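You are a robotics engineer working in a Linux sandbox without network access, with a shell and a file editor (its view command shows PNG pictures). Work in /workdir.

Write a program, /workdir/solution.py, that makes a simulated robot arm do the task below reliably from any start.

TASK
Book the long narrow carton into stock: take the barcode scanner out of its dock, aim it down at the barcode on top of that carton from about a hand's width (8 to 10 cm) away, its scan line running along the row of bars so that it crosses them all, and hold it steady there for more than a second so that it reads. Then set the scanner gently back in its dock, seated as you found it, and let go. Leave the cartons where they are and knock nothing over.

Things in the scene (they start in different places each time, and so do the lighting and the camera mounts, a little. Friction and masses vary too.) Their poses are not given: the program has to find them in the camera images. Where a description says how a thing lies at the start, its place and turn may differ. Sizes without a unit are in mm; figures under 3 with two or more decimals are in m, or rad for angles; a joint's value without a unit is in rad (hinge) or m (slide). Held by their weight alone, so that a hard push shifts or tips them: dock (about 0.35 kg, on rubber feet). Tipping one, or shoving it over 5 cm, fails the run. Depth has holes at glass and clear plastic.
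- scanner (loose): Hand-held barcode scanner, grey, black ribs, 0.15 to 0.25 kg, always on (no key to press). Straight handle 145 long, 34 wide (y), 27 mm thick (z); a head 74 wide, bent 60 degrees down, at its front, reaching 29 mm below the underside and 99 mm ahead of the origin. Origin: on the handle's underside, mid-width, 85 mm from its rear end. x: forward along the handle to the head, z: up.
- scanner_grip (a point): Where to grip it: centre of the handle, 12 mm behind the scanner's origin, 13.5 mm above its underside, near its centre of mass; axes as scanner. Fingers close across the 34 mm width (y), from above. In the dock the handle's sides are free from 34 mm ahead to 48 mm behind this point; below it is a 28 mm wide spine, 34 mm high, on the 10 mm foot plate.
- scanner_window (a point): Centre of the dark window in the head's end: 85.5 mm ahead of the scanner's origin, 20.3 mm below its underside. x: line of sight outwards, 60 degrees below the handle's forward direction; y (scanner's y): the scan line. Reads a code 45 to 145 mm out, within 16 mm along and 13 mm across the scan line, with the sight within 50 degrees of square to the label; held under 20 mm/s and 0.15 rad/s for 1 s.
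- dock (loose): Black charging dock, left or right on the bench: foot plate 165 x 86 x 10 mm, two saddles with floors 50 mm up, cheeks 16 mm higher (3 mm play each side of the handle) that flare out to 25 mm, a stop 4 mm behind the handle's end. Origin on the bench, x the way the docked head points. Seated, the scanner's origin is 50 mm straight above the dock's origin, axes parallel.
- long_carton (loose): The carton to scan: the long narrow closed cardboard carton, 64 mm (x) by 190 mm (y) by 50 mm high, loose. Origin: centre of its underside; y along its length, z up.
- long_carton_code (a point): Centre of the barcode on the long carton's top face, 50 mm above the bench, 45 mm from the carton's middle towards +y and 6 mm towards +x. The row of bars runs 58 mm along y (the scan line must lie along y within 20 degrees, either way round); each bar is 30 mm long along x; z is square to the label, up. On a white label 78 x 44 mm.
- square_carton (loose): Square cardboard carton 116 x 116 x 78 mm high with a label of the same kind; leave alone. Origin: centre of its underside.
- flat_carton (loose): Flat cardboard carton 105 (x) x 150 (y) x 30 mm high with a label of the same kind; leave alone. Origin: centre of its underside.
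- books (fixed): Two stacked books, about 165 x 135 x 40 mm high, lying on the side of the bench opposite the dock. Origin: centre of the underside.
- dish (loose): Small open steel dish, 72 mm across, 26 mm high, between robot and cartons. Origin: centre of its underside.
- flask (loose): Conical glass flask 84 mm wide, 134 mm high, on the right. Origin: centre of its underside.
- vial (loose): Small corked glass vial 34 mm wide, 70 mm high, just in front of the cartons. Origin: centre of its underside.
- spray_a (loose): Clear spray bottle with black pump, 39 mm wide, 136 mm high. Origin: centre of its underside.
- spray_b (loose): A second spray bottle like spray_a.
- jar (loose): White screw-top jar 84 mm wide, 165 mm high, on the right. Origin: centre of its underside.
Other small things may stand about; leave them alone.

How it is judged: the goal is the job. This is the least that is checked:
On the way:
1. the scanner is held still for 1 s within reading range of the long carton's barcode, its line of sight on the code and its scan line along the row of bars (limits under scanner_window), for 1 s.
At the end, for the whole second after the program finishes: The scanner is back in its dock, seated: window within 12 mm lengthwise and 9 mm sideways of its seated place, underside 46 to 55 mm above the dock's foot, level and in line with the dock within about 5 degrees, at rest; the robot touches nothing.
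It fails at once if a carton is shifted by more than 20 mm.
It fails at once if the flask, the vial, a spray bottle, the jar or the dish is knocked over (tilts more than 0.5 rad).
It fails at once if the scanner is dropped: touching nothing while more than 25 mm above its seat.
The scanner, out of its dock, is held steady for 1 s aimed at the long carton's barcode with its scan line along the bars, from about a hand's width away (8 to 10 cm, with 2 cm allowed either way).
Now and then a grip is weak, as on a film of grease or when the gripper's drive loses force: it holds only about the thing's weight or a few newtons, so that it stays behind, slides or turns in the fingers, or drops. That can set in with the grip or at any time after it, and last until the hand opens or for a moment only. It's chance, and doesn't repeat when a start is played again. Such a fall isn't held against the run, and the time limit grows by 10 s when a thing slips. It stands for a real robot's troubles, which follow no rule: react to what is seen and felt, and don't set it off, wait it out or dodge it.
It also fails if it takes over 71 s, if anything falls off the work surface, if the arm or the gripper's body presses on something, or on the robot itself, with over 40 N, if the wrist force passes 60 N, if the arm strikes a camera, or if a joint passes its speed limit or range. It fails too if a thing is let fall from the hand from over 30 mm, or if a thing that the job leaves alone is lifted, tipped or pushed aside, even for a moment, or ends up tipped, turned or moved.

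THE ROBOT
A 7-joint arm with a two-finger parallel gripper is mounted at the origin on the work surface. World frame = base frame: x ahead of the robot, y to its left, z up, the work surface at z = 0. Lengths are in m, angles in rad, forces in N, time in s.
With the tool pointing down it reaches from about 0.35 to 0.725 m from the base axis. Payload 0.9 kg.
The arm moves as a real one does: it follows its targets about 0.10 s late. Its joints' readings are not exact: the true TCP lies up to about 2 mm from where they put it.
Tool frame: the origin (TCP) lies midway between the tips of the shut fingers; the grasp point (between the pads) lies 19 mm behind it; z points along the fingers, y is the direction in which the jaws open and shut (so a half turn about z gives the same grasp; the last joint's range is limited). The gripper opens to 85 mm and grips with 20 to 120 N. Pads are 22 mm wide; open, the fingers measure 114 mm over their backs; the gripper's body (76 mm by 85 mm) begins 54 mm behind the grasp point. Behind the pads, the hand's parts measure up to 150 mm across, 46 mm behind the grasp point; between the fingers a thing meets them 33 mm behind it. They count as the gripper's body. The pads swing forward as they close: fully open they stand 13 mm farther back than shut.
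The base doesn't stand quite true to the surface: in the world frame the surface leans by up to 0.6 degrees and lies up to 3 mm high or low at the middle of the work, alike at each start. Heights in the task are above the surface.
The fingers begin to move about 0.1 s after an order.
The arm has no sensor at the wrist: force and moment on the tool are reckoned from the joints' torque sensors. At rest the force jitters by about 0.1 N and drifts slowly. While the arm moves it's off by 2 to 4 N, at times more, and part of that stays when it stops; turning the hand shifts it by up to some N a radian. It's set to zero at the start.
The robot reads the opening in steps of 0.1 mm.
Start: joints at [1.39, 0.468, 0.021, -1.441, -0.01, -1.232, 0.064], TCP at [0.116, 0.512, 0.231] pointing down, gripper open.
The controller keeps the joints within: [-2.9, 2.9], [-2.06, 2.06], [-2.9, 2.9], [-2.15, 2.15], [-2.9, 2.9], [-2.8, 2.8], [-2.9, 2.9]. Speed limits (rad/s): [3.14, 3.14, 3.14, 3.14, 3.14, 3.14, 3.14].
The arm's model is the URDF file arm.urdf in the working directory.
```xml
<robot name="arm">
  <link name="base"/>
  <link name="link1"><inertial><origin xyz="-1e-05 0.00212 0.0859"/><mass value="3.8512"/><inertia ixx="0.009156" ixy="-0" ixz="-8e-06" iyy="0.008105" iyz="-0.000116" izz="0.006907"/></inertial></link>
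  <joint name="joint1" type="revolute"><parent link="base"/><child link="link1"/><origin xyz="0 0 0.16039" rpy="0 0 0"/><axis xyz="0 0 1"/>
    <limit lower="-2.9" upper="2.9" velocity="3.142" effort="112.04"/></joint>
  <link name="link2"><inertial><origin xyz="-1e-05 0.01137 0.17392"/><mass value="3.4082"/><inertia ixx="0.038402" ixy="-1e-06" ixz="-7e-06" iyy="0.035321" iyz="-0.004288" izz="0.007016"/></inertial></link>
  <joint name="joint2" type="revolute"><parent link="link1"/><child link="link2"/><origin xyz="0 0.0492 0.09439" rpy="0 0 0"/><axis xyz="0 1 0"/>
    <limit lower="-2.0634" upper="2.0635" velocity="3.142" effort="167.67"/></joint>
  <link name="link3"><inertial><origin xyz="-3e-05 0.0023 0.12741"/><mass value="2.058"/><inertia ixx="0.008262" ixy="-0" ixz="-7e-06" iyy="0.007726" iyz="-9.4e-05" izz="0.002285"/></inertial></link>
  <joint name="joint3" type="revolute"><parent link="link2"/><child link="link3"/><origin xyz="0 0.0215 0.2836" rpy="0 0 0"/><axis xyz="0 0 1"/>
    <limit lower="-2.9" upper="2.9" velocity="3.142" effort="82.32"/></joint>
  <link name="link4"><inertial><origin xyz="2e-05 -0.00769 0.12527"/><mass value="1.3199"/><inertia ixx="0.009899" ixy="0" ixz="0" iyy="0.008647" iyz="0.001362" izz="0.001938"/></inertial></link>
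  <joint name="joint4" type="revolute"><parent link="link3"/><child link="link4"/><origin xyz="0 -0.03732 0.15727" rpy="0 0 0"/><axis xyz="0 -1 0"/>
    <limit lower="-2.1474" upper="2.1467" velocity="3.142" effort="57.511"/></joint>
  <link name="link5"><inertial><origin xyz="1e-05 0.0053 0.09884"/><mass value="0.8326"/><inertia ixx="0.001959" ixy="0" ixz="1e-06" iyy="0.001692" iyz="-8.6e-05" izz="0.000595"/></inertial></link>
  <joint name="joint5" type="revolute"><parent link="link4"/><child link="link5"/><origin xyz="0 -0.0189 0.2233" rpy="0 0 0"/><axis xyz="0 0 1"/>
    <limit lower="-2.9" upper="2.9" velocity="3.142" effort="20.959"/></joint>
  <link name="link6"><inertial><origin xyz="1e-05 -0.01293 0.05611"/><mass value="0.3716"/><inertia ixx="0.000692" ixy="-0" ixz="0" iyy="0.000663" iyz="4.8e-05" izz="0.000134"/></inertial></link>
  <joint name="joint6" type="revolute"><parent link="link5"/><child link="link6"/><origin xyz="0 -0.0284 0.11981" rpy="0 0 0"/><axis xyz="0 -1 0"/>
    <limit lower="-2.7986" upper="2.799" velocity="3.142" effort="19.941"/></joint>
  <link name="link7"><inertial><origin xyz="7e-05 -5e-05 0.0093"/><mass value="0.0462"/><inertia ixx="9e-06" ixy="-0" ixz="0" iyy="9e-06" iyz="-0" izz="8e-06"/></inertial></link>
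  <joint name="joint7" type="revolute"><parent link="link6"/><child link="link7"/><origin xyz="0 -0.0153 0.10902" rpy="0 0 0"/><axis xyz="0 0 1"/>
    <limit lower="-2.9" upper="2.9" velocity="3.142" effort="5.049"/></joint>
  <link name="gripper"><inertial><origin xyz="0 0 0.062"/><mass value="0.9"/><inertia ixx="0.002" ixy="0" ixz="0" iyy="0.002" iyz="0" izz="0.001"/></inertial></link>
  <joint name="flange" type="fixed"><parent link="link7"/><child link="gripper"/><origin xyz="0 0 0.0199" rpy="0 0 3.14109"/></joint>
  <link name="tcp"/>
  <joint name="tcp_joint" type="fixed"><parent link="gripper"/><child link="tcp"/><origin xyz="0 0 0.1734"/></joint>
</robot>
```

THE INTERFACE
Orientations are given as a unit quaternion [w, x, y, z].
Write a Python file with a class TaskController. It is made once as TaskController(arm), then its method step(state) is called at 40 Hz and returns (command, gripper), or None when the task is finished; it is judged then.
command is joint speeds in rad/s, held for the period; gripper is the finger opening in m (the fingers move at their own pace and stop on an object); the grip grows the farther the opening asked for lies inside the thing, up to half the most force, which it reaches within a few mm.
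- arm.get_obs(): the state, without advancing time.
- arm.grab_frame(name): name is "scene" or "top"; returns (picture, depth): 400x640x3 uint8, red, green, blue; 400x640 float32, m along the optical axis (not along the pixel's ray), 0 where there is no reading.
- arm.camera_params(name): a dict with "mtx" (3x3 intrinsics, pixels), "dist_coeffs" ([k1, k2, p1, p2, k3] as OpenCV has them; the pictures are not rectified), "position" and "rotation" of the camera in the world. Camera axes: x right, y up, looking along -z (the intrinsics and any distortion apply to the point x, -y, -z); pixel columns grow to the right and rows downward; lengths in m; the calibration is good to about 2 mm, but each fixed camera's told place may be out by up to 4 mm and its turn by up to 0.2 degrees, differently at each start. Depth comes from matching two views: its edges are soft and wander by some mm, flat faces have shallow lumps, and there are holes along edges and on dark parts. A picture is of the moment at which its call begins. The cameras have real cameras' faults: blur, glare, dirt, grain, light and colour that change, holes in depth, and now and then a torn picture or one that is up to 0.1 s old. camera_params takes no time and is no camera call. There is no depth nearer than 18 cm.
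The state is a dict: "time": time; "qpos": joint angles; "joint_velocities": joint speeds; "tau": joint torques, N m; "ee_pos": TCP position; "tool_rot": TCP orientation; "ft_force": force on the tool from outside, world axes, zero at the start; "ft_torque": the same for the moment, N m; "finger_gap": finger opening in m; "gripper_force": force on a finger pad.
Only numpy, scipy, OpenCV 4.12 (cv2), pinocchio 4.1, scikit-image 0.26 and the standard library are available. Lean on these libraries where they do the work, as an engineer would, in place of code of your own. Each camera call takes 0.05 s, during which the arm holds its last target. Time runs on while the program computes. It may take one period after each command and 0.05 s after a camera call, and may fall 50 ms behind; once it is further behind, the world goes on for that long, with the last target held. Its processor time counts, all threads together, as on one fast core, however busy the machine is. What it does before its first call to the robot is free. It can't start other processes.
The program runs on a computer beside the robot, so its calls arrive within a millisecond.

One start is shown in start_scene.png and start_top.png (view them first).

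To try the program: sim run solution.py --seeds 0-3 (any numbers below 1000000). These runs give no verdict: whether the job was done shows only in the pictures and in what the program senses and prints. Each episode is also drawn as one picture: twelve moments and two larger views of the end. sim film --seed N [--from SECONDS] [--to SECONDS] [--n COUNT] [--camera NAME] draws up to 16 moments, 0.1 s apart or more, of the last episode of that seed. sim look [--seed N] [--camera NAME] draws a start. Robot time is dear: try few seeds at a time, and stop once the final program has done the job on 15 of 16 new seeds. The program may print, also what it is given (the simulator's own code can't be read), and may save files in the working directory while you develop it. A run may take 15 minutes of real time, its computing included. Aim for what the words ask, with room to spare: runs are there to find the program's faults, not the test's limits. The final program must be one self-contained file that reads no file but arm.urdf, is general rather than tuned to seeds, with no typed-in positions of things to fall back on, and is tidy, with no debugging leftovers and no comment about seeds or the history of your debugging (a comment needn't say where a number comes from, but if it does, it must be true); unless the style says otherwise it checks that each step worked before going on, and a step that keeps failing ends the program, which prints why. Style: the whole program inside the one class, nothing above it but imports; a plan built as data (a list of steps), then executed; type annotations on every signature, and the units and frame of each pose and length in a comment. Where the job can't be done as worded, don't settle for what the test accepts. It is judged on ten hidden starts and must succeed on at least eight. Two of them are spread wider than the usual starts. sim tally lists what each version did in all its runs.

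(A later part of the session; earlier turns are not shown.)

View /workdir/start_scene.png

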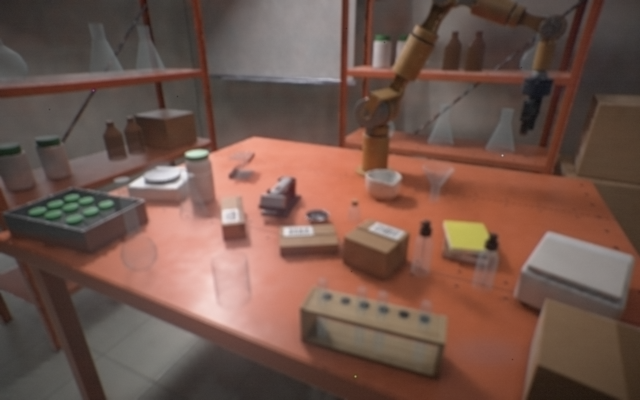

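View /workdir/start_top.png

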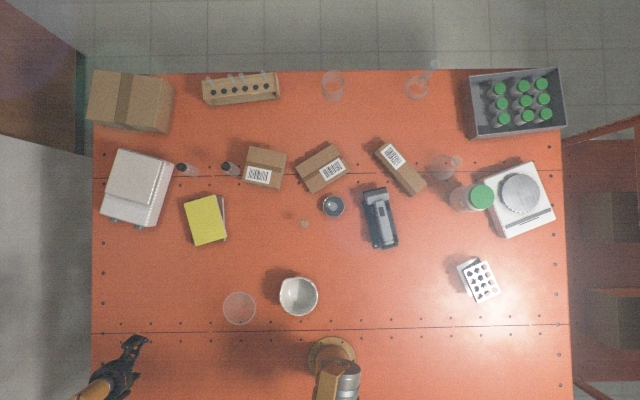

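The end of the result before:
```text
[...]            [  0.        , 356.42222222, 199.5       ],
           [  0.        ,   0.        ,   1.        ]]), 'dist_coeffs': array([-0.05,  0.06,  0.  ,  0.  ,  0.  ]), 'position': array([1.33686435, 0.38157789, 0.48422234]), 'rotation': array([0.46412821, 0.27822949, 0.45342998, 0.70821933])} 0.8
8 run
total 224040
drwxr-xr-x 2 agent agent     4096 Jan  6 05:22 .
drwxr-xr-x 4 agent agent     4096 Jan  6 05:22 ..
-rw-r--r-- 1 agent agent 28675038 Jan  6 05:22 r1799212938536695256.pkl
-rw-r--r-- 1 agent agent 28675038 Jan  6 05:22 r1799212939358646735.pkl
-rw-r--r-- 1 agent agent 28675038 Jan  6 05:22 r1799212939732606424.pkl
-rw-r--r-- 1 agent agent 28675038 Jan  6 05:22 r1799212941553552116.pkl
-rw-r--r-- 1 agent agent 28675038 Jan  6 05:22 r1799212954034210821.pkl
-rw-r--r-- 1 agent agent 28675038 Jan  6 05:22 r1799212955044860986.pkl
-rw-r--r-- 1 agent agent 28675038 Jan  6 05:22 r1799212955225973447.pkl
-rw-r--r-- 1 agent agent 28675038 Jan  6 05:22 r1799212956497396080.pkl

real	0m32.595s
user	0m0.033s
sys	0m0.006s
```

```bash
cd /workdir; cat > lib.py <<'E'
import numpy as np, pickle, glob, cv2
from scipy.spatial.transform import Rotation as Rot
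def load():
    return [pickle.load(open(f,'rb')) for f in sorted(glob.glob('data/r*.pkl'))]
def cam(p):
    R=Rot.from_quat(p['rotation'],scalar_first=True).as_matrix()@np.diag([1,-1,-1.])
    return R,np.array(p['position']),p['mtx'],p['dist_coeffs']
def rays(p):
    R,t,K,D=cam(p)
    u,v=np.meshgrid(np.arange(640.),np.arange(400.))
    n=cv2.undistortPoints(np.stack([u,v],-1).reshape(-1,1,2),K,D).reshape(400,640,2)
    return np.concatenate([n,np.ones((400,640,1))],-1)@R.T
def proj(p,P):
    R,t,K,D=cam(p)
    c=(P.reshape(-1,3)-t)@R
    return cv2.projectPoints(c,np.zeros(3),np.zeros(3),K,D)[0].reshape(P.shape[:-1]+(2,))
def fuse(fr):
    rgb=np.median([f[0] for f in fr],0).astype(np.uint8)
    d=np.array([f[1] for f in fr]); d[d==0]=np.nan
    import warnings; warnings.simplefilter('ignore')
    return rgb,np.nanmedian(d,0),np.nanstd(d,0)
def col(z,lo,hi):
    c=cv2.applyColorMap((np.clip((np.nan_to_num(z)-lo)/(hi-lo),0,1)*255).astype(np.uint8),cv2.COLORMAP_TURBO); c[np.isnan(z)]=0; return c
E
cat > v1.py <<'E'
from lib import *
D=load()
rows=[]
for i,d in enumerate(D):
    print(i,d['top_p']['position'])
    rgb,z,s=fuse(d['top']); P=d['top_p']['position']+rays(d['top_p'])*z[...,None]
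    rows.append(np.hstack([rgb[90:330,130:530,::-1],col(P[90:330,130:530,2],-.01,.11)]))
    print(np.nanmedian(s[200:300,200:450]))
cv2.imwrite('pics/a.png',np.hstack([np.vstack(rows[:4]),np.vstack(rows[4:])]))
E
python v1.py
```

View /workdir/pics/a.png

```text
0 [0.46284842 0.02105323 1.23190042]
0.0023277395
1 [0.44853168 0.03717741 1.23272661]
0.002344248
2 [0.43903339 0.01974159 1.22806911]
0.0023244799
3 [0.45503079 0.01021847 1.20483145]
0.0022507482
4 [0.44116499 0.00770667 1.23003286]
0.002341079
5 [0.47755252 0.00517871 1.21916206]
0.0023092323
6 [0.44979704 0.03162843 1.21813531]
0.0022974066
7 [0.43868953 0.01192495 1.2103173 ]
0.0022682766
```

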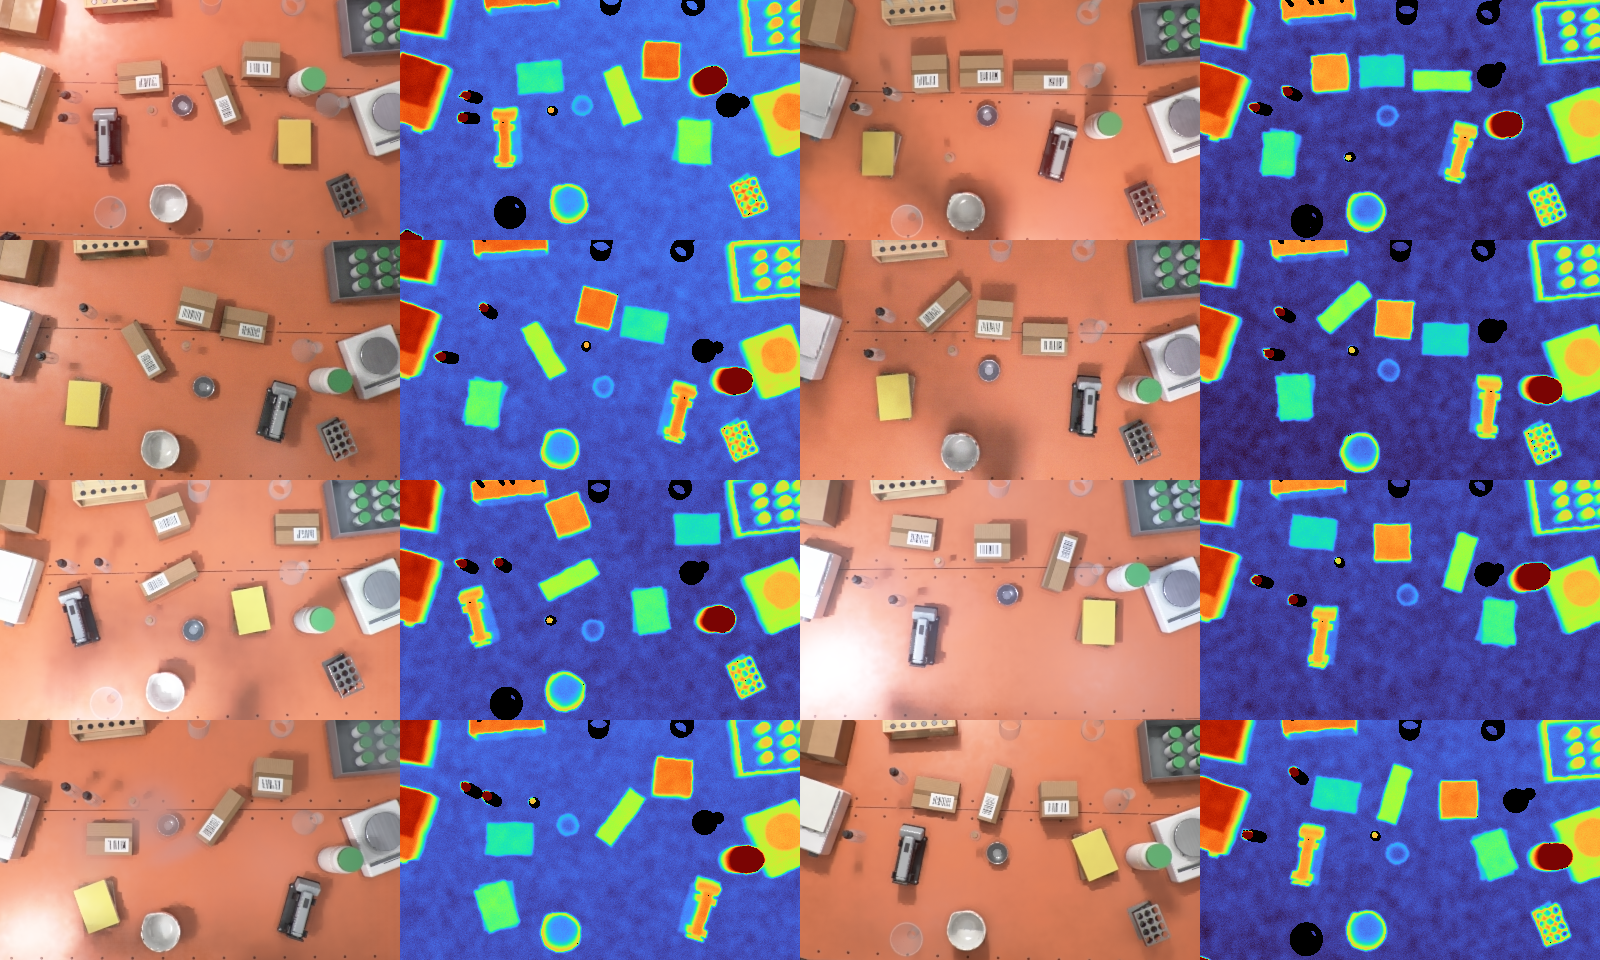

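```bash
cd /workdir; cat > v2.py <<'E'
from lib import *
from scipy import ndimage as ni
D=load()
seeds=[(237,227),(388,242),(410,262),(416,256),(209,227),(255,246),(431,278),(239,225)]
rows=[]
for i,d in enumerate(D):
    rgb,z,s=fuse(d['top']); P=d['top_p']['position']+rays(d['top_p'])*z[...,None]
    # plane
    m=(abs(P[...,2])<.015)&(P[...,0]>.2)&(P[...,0]<.8)&(abs(P[...,1])<.55)
    for _ in range(3):
        A=np.c_[P[m][:,:2],np.ones(m.sum())]; c=np.linalg.lstsq(A,P[m][:,2],rcond=None)[0]
        h=P[...,2]-(P[...,:2]@c[:2]+c[2]); m&=abs(h)<.004
    print(i,'plane',c,c@[.5,0,1],h[m].std())
    L,n=ni.label(h>.055); l=L[seeds[i][1],seeds[i][0]]; Q=P[L==l]; ctr=Q.mean(0)
    w,V=np.linalg.eigh(np.cov(Q[:,:2].T)); ax=V[:,1]*np.sign(V[0,1]); print(ctr,np.degrees(np.arctan2(ax[1],ax[0])))
    ay=np.array([-ax[1],ax[0]])
    a,b=np.meshgrid(np.arange(.13,-.13,-.0005),np.arange(.07,-.07,-.0005),indexing='ij')
    G=np.concatenate([ctr[:2]+a[...,None]*ax+b[...,None]*ay,np.full(a.shape+(1,),.077+c@[*ctr[:2],1])],-1)
    uv=proj(d['top_p'],G).astype(np.float32)
    im=cv2.remap(np.mean([f[0] for f in d['top']],0).astype(np.uint8),uv,None,cv2.INTER_CUBIC)[...,::-1]
    hh=cv2.remap(h.astype(np.float32),uv,None,cv2.INTER_NEAREST)
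    rows.append(np.vstack([im,col(hh,0,.1)]))
cv2.imwrite('pics/a.png',np.hstack(rows))
rows=[]
for i,d in enumerate(D):
    rgb,z,s=fuse(d['scene']); P=d['scene_p']['position']+rays(d['scene_p'])*z[...,None]
    rows.append(np.hstack([rgb[120:300,170:540,::-1],col(P[120:300,170:540,2],-.01,.11)]))
cv2.imwrite('pics/b.png',cv2.resize(np.hstack([np.vstack(rows[:4]),np.vstack(rows[4:])]),None,fx=1.3,fy=1.3))
E
python v2.py
```

View /workdir/pics/a.png

View /workdir/pics/b.png

```text
0 plane [ 0.0032825  -0.00333132  0.00281273] 0.004453976794727237 0.0013783381171719234
[0.443027   0.31213128 0.07383351] 2.4196945230604885
1 plane [ 0.00548755 -0.00119382 -0.00040639] 0.0023373839988513785 0.001398377932767625
[nan nan nan] nan
2 plane [ 0.00123076  0.00157272 -0.00135536] -0.0007399779505144942 0.0013635535732764964
[nan nan nan] nan
3 plane [3.27388364e-03 1.13811721e-04 8.77206826e-06] 0.0016457138863051077 0.0013241162037769736
[nan nan nan] nan
4 plane [ 0.00370819  0.00065354 -0.00492799] -0.0030738924768343506 0.0013987556281492945
[nan nan nan] nan
5 plane [ 0.0037187  -0.00228679 -0.00559548] -0.0037361250684202823 0.0013415198136685939
[nan nan nan] nan
6 plane [ 0.00267665 -0.00041901 -0.00356704] -0.0022287193570987174 0.001372069019484264
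[nan nan nan] nan
7 plane [ 0.00646891 -0.00138062 -0.00391347] -0.0006790146205085147 0.0013446427836396634
[0.46617557 0.29808006 0.06931818] -9.40220625651587
```

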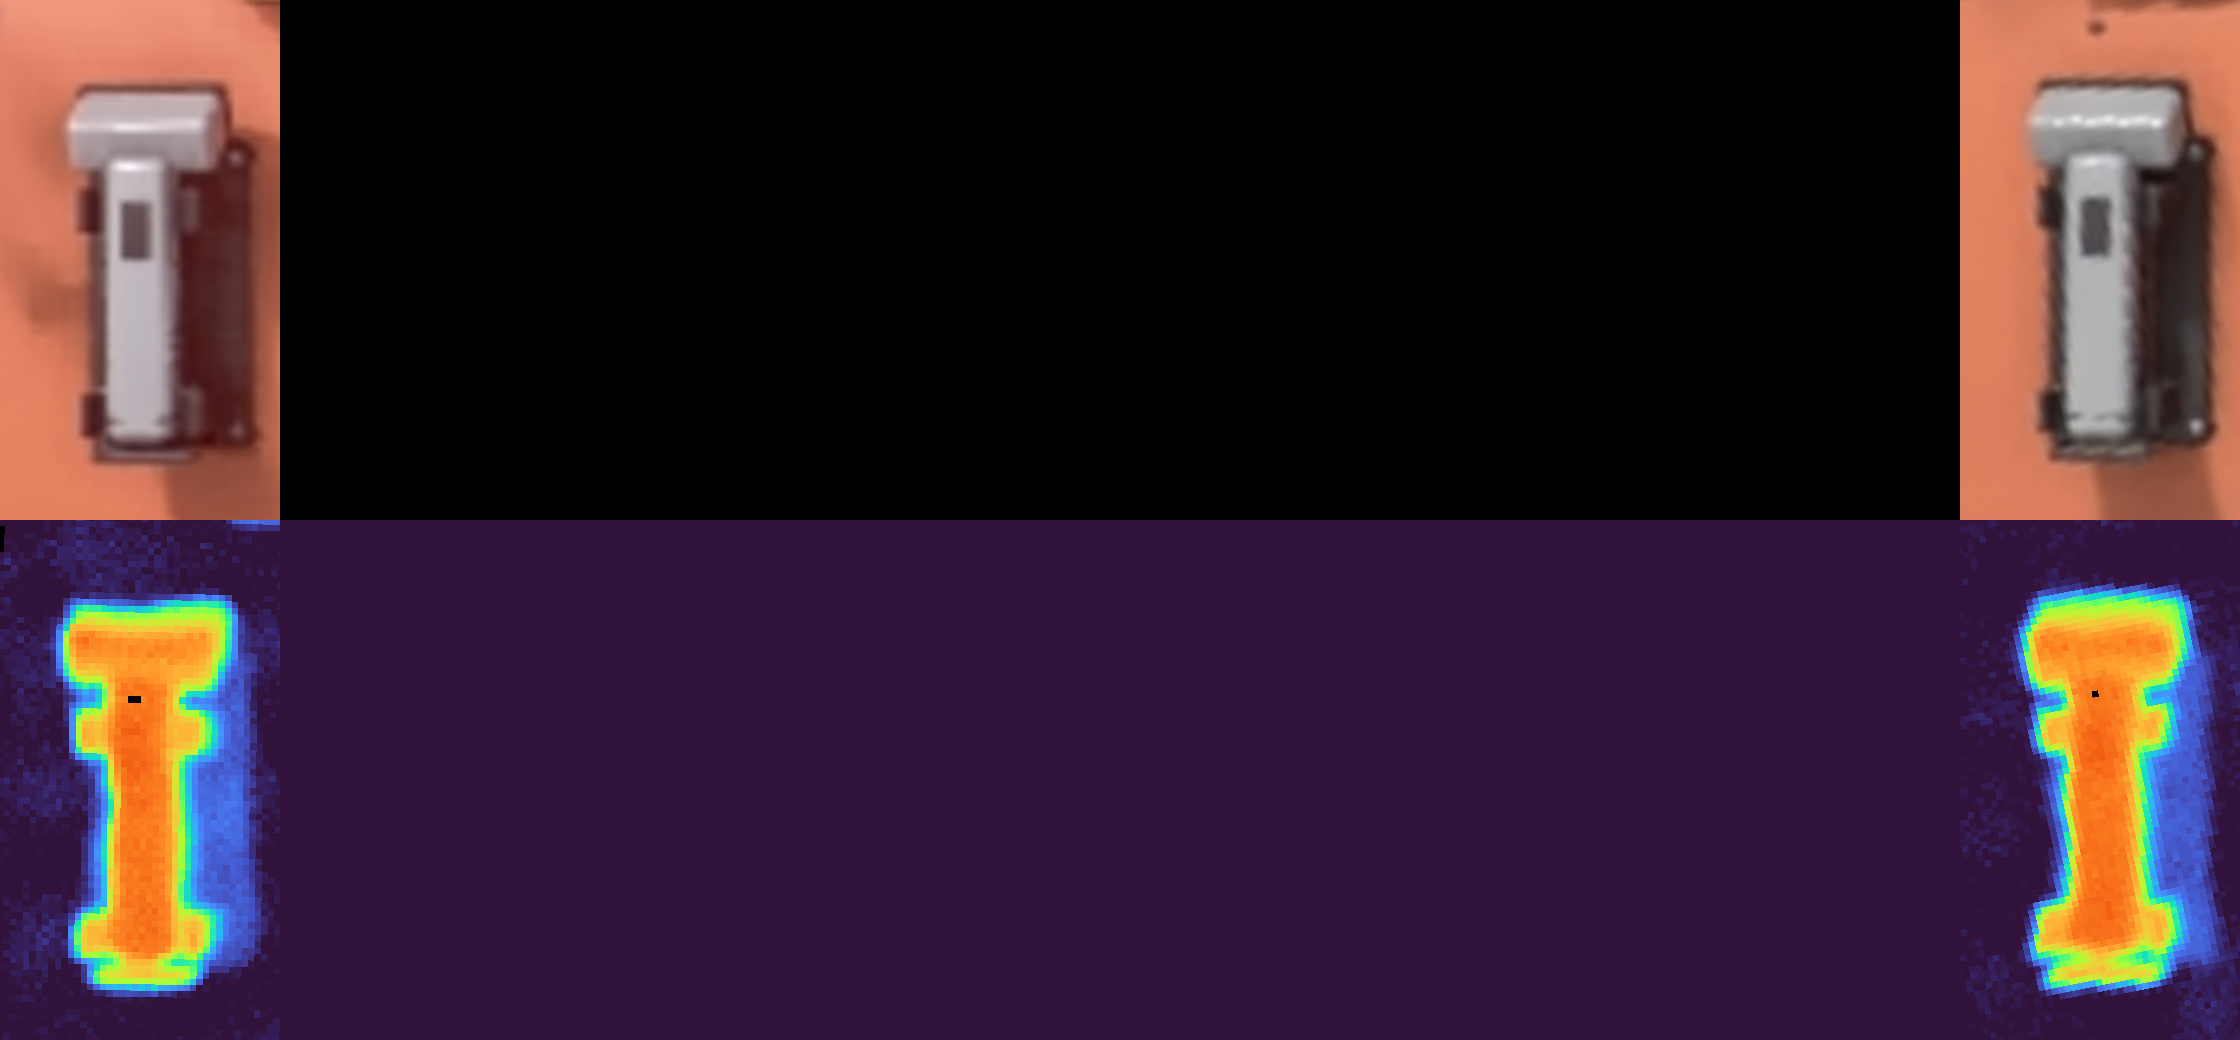

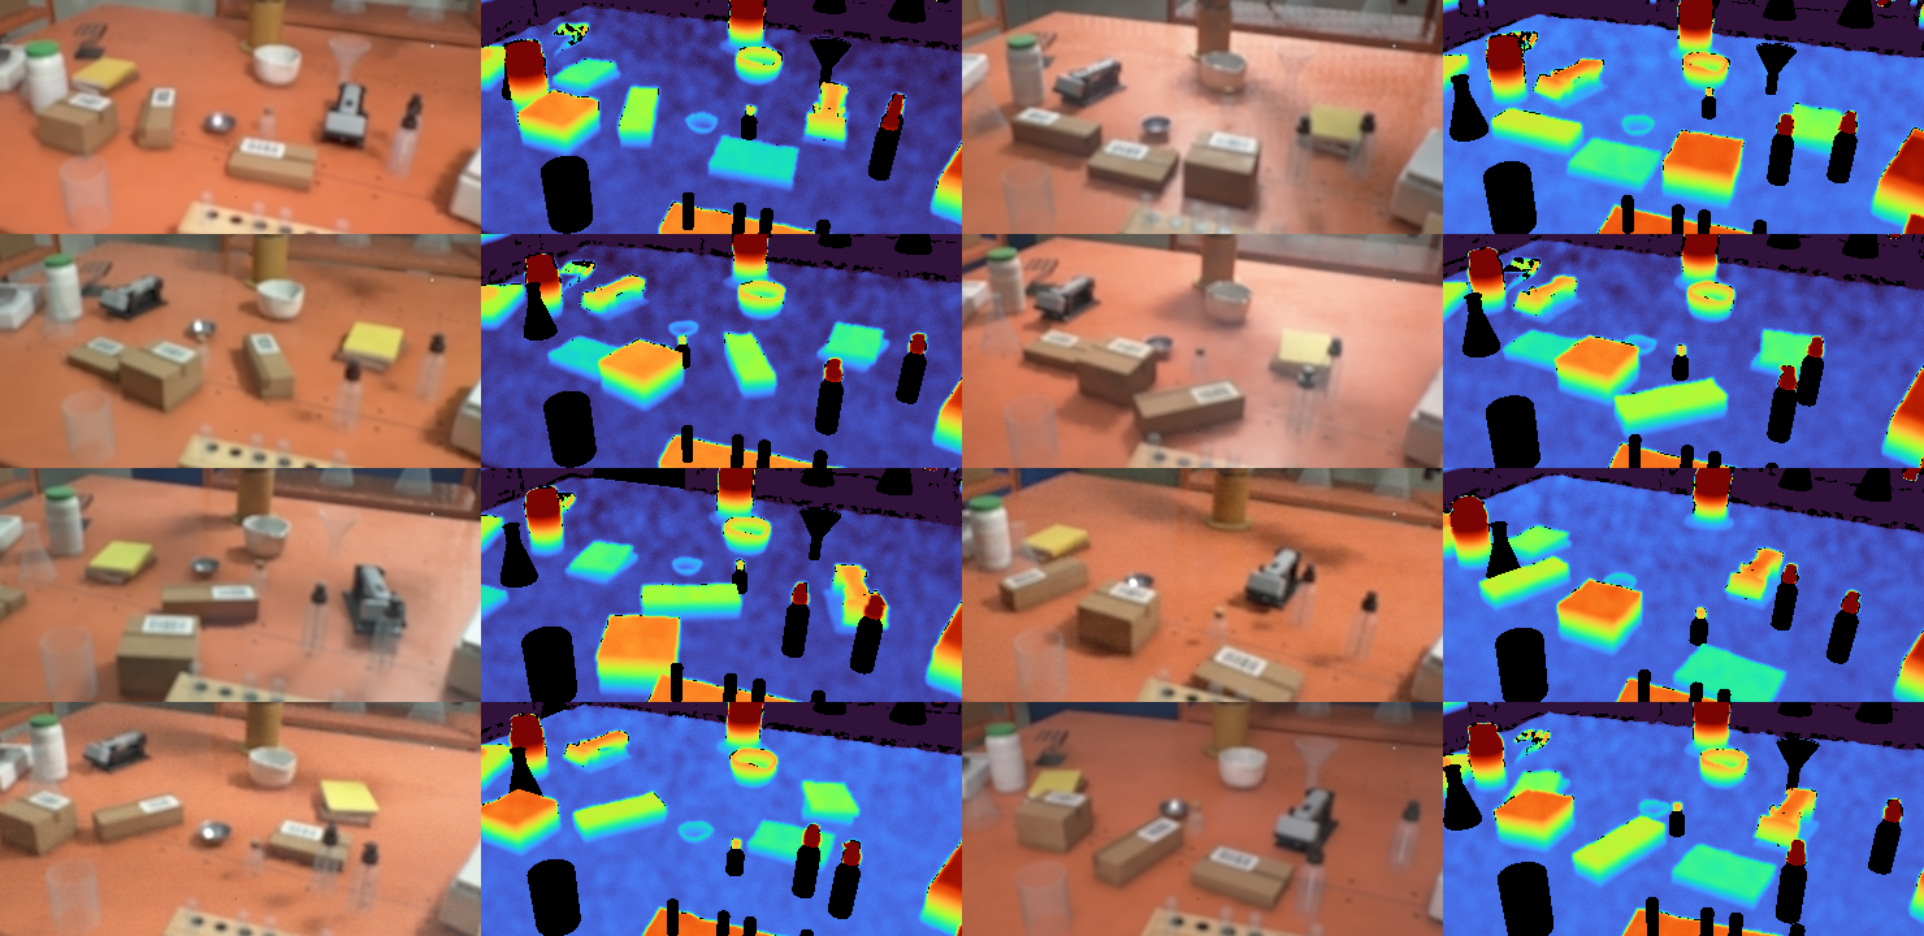

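```bash
cd /workdir; cat > v3.py <<'E'
from lib import *
from scipy import ndimage as ni
from scipy.optimize import least_squares
D=load()
def plane(P):
    m=(abs(P[...,2])<.015)&(P[...,0]>.2)&(P[...,0]<.8)&(abs(P[...,1])<.55)
    for _ in range(3):
        A=np.c_[P[m][:,:2],np.ones(m.sum())]; c=np.linalg.lstsq(A,P[m][:,2],rcond=None)[0]
        h=P[...,2]-(P[...,:2]@c[:2]+c[2]); m&=abs(h)<.004
    return c,h
def rbox(p,c,h,r):
    q=abs(p-c)-(np.array(h)-r); return np.linalg.norm(np.maximum(q,0),axis=-1)+np.minimum(q.max(-1),0)-r
Rh=Rot.from_euler('y',60,degrees=True).as_matrix()
def sdf(p,L=.045,H=.0165,r1=.006,r2=.006):
    a=rbox(p,[-.0125,0,.0135],[.0725,.017,.0135],r1)
    b=rbox((p-[.0855,0,-.0203])@Rh,[-L/2,0,0],[L/2,.037,H],r2)
    return np.minimum(a,b)
out=[];allp={'top':[],'scene':[]}
for i,d in enumerate(D):
    rgb,z,s=fuse(d['top']); P=d['top_p']['position']+rays(d['top_p'])*z[...,None]
    c,h=plane(P); P[...,2]=h
    L,n=ni.label(h>.055)
    for l in range(1,n+1):
        Q=P[L==l]
        if len(Q)<500 or len(Q)>1500: continue
        w,V=np.linalg.eigh(np.cov(Q[:,:2].T))
        if .05<w[1]**.5<.07 and w[0]**.5<.025 and Q[:,0].mean()<.7: break
    ctr=Q.mean(0); ax=V[:,1]*np.sign(V[0,1]); yaw=np.arctan2(ax[1],ax[0])
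    x0=np.r_[ctr[:2]-.012*ax,.05,yaw]
    def loc(x,Q): return (Q-x[:3])@Rot.from_euler('z',x[3]).as_matrix()
    res={}
    for n in ('top','scene'):
        rgb,z,s=fuse(d[n]); P=d[n+'_p']['position']+rays(d[n+'_p'])*z[...,None]
        c,h=plane(P); P[...,2]=h
        Q=P[np.isfinite(h)]; q=loc(x0,Q); Qa=Q[(abs(q[:,0])<.13)&(abs(q[:,1])<.06)]
        x=x0.copy()
        for it in range(3):
            q=loc(x,Qa); m=(abs(sdf(q))<.008)&((q[:,2]>.017)|(q[:,0]>.055)|((q[:,0]>-.055)&(q[:,0]<.015)&(q[:,2]>.002)))
            x=least_squares(lambda x:sdf(loc(x,Qa[m])),x,loss='cauchy',f_scale=.002,x_scale=[1,1,1,10]).x
        res[n]=x; allp[n].append(loc(x,Qa))
        print(i,n,np.round(x[:3]*1000,1),round(np.degrees(x[3]),2),m.sum(),round(sdf(loc(x,Qa[m])).std()*1000,2),np.round(c*1000,1))
        if n=='top':
            a,b=np.meshgrid(np.arange(.12,-.12,-.0005),np.arange(.06,-.06,-.0005),indexing='ij')
            G=np.stack([a,b,0*a+.027],-1)@Rot.from_euler('z',x[3]).as_matrix().T+x[:3]; G[...,2]+=c@[*x[:2],1]
            im=cv2.remap(np.mean([f[0] for f in d['top']],0).astype(np.uint8),proj(d['top_p'],G).astype(np.float32),None,cv2.INTER_CUBIC)[...,::-1].copy()
            cv2.rectangle(im,(120-34,240-120),(120+34,240+170),(0,255,0)); cv2.rectangle(im,(120-74,240-198),(120+74,240-100),(0,255,0))
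            out.append(im)
cv2.imwrite('pics/a.png',np.hstack(out))
pickle.dump(allp,open('data/allp.pk','wb'))
ims=[]
for n in allp:
    q=np.vstack(allp[n]); row=[]
    for sel,(i,j) in ((abs(q[:,1])<.01,(0,2)),((abs(q[:,1])>.02)&(abs(q[:,1])<.032),(0,2)),((q[:,0]>-.05)&(q[:,0]<.01),(1,2)),((q[:,0]>.025)&(q[:,0]<.04),(1,2))):
        W=720 if i==0 else 360
        im=np.full((330,W,3),255,np.uint8)
        for g in range(-120,121,10):
            cv2.line(im,(W//2+3*g,0),(W//2+3*g,330),(200,200,200) if g else (0,150,0)); cv2.line(im,(0,150+3*g),(W,150+3*g),(200,200,200) if g else (0,150,0))
        a,b=np.meshgrid((np.arange(W)-W//2)/3000,(150-np.arange(330))/3000); G=np.zeros(a.shape+(3,)); G[...,i]=a; G[...,2]=b
        im[abs(sdf(G))<.0003]=(0,0,255)
        for p in q[sel]: cv2.circle(im,(int(W//2+3000*p[i]),int(150-3000*p[j])),1,(100,0,0),-1)
        row.append(im)
    ims.append(np.hstack(row))
cv2.imwrite('pics/b.png',np.vstack(ims))
E
python v3.py
```

View /workdir/pics/a.png

View /workdir/pics/b.png

```text
0 top [435.6 315.1  49.2] 2.44 781 2.14 [ 3.3 -3.3  2.8]
0 scene [430.7 317.   49.6] 3.55 874 2.08 [ 3.5 -2.6 -3.4]
1 top [ 350.1 -282.4   50.5] -14.12 775 2.1 [ 5.5 -1.2 -0.4]
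1 scene [ 345.3 -279.4   48.7] -15.1 470 2.21 [ 2.6  0.9 -3.8]
2 top [465.9 396.7  49.4] 13.69 763 2.07 [ 1.2  1.6 -1.4]
2 scene [470.1 387.7  50. ] 16.63 736 1.95 [ 3.5 -0.5 -2.7]
3 top [ 294.9 -343.4   50.1] -16.71 830 1.85 [3.3 0.1 0. ]
3 scene [ 289.9 -343.7   48.6] -16.35 439 2.23 [-0.   1.8  5.3]
4 top [ 420.7 -196.8   49.5] -13.68 765 2.05 [ 3.7  0.7 -4.9]
4 scene [ 421.8 -197.5   49.4] -13.39 577 2.05 [-0.2 -1.8  7.4]
5 top [ 375.1 -308.3   50.5] -3.28 815 2.05 [ 3.7 -2.3 -5.6]
5 scene [ 379.4 -306.2   47.9] -5.69 522 2.25 [ 4.5 -0.2 -1. ]
6 top [392.1 238.2  49.7] -8.22 808 1.96 [ 2.7 -0.4 -3.6]
6 scene [392.6 231.4  51.1] -7.19 781 2.01 [ 2.5 -3.5  2.9]
7 top [461.3 302.   49.8] -8.3 802 1.92 [ 6.5 -1.4 -3.9]
7 scene [459.5 305.5  49.7] -10.28 985 1.91 [ 1.7 -1.   4.6]
```

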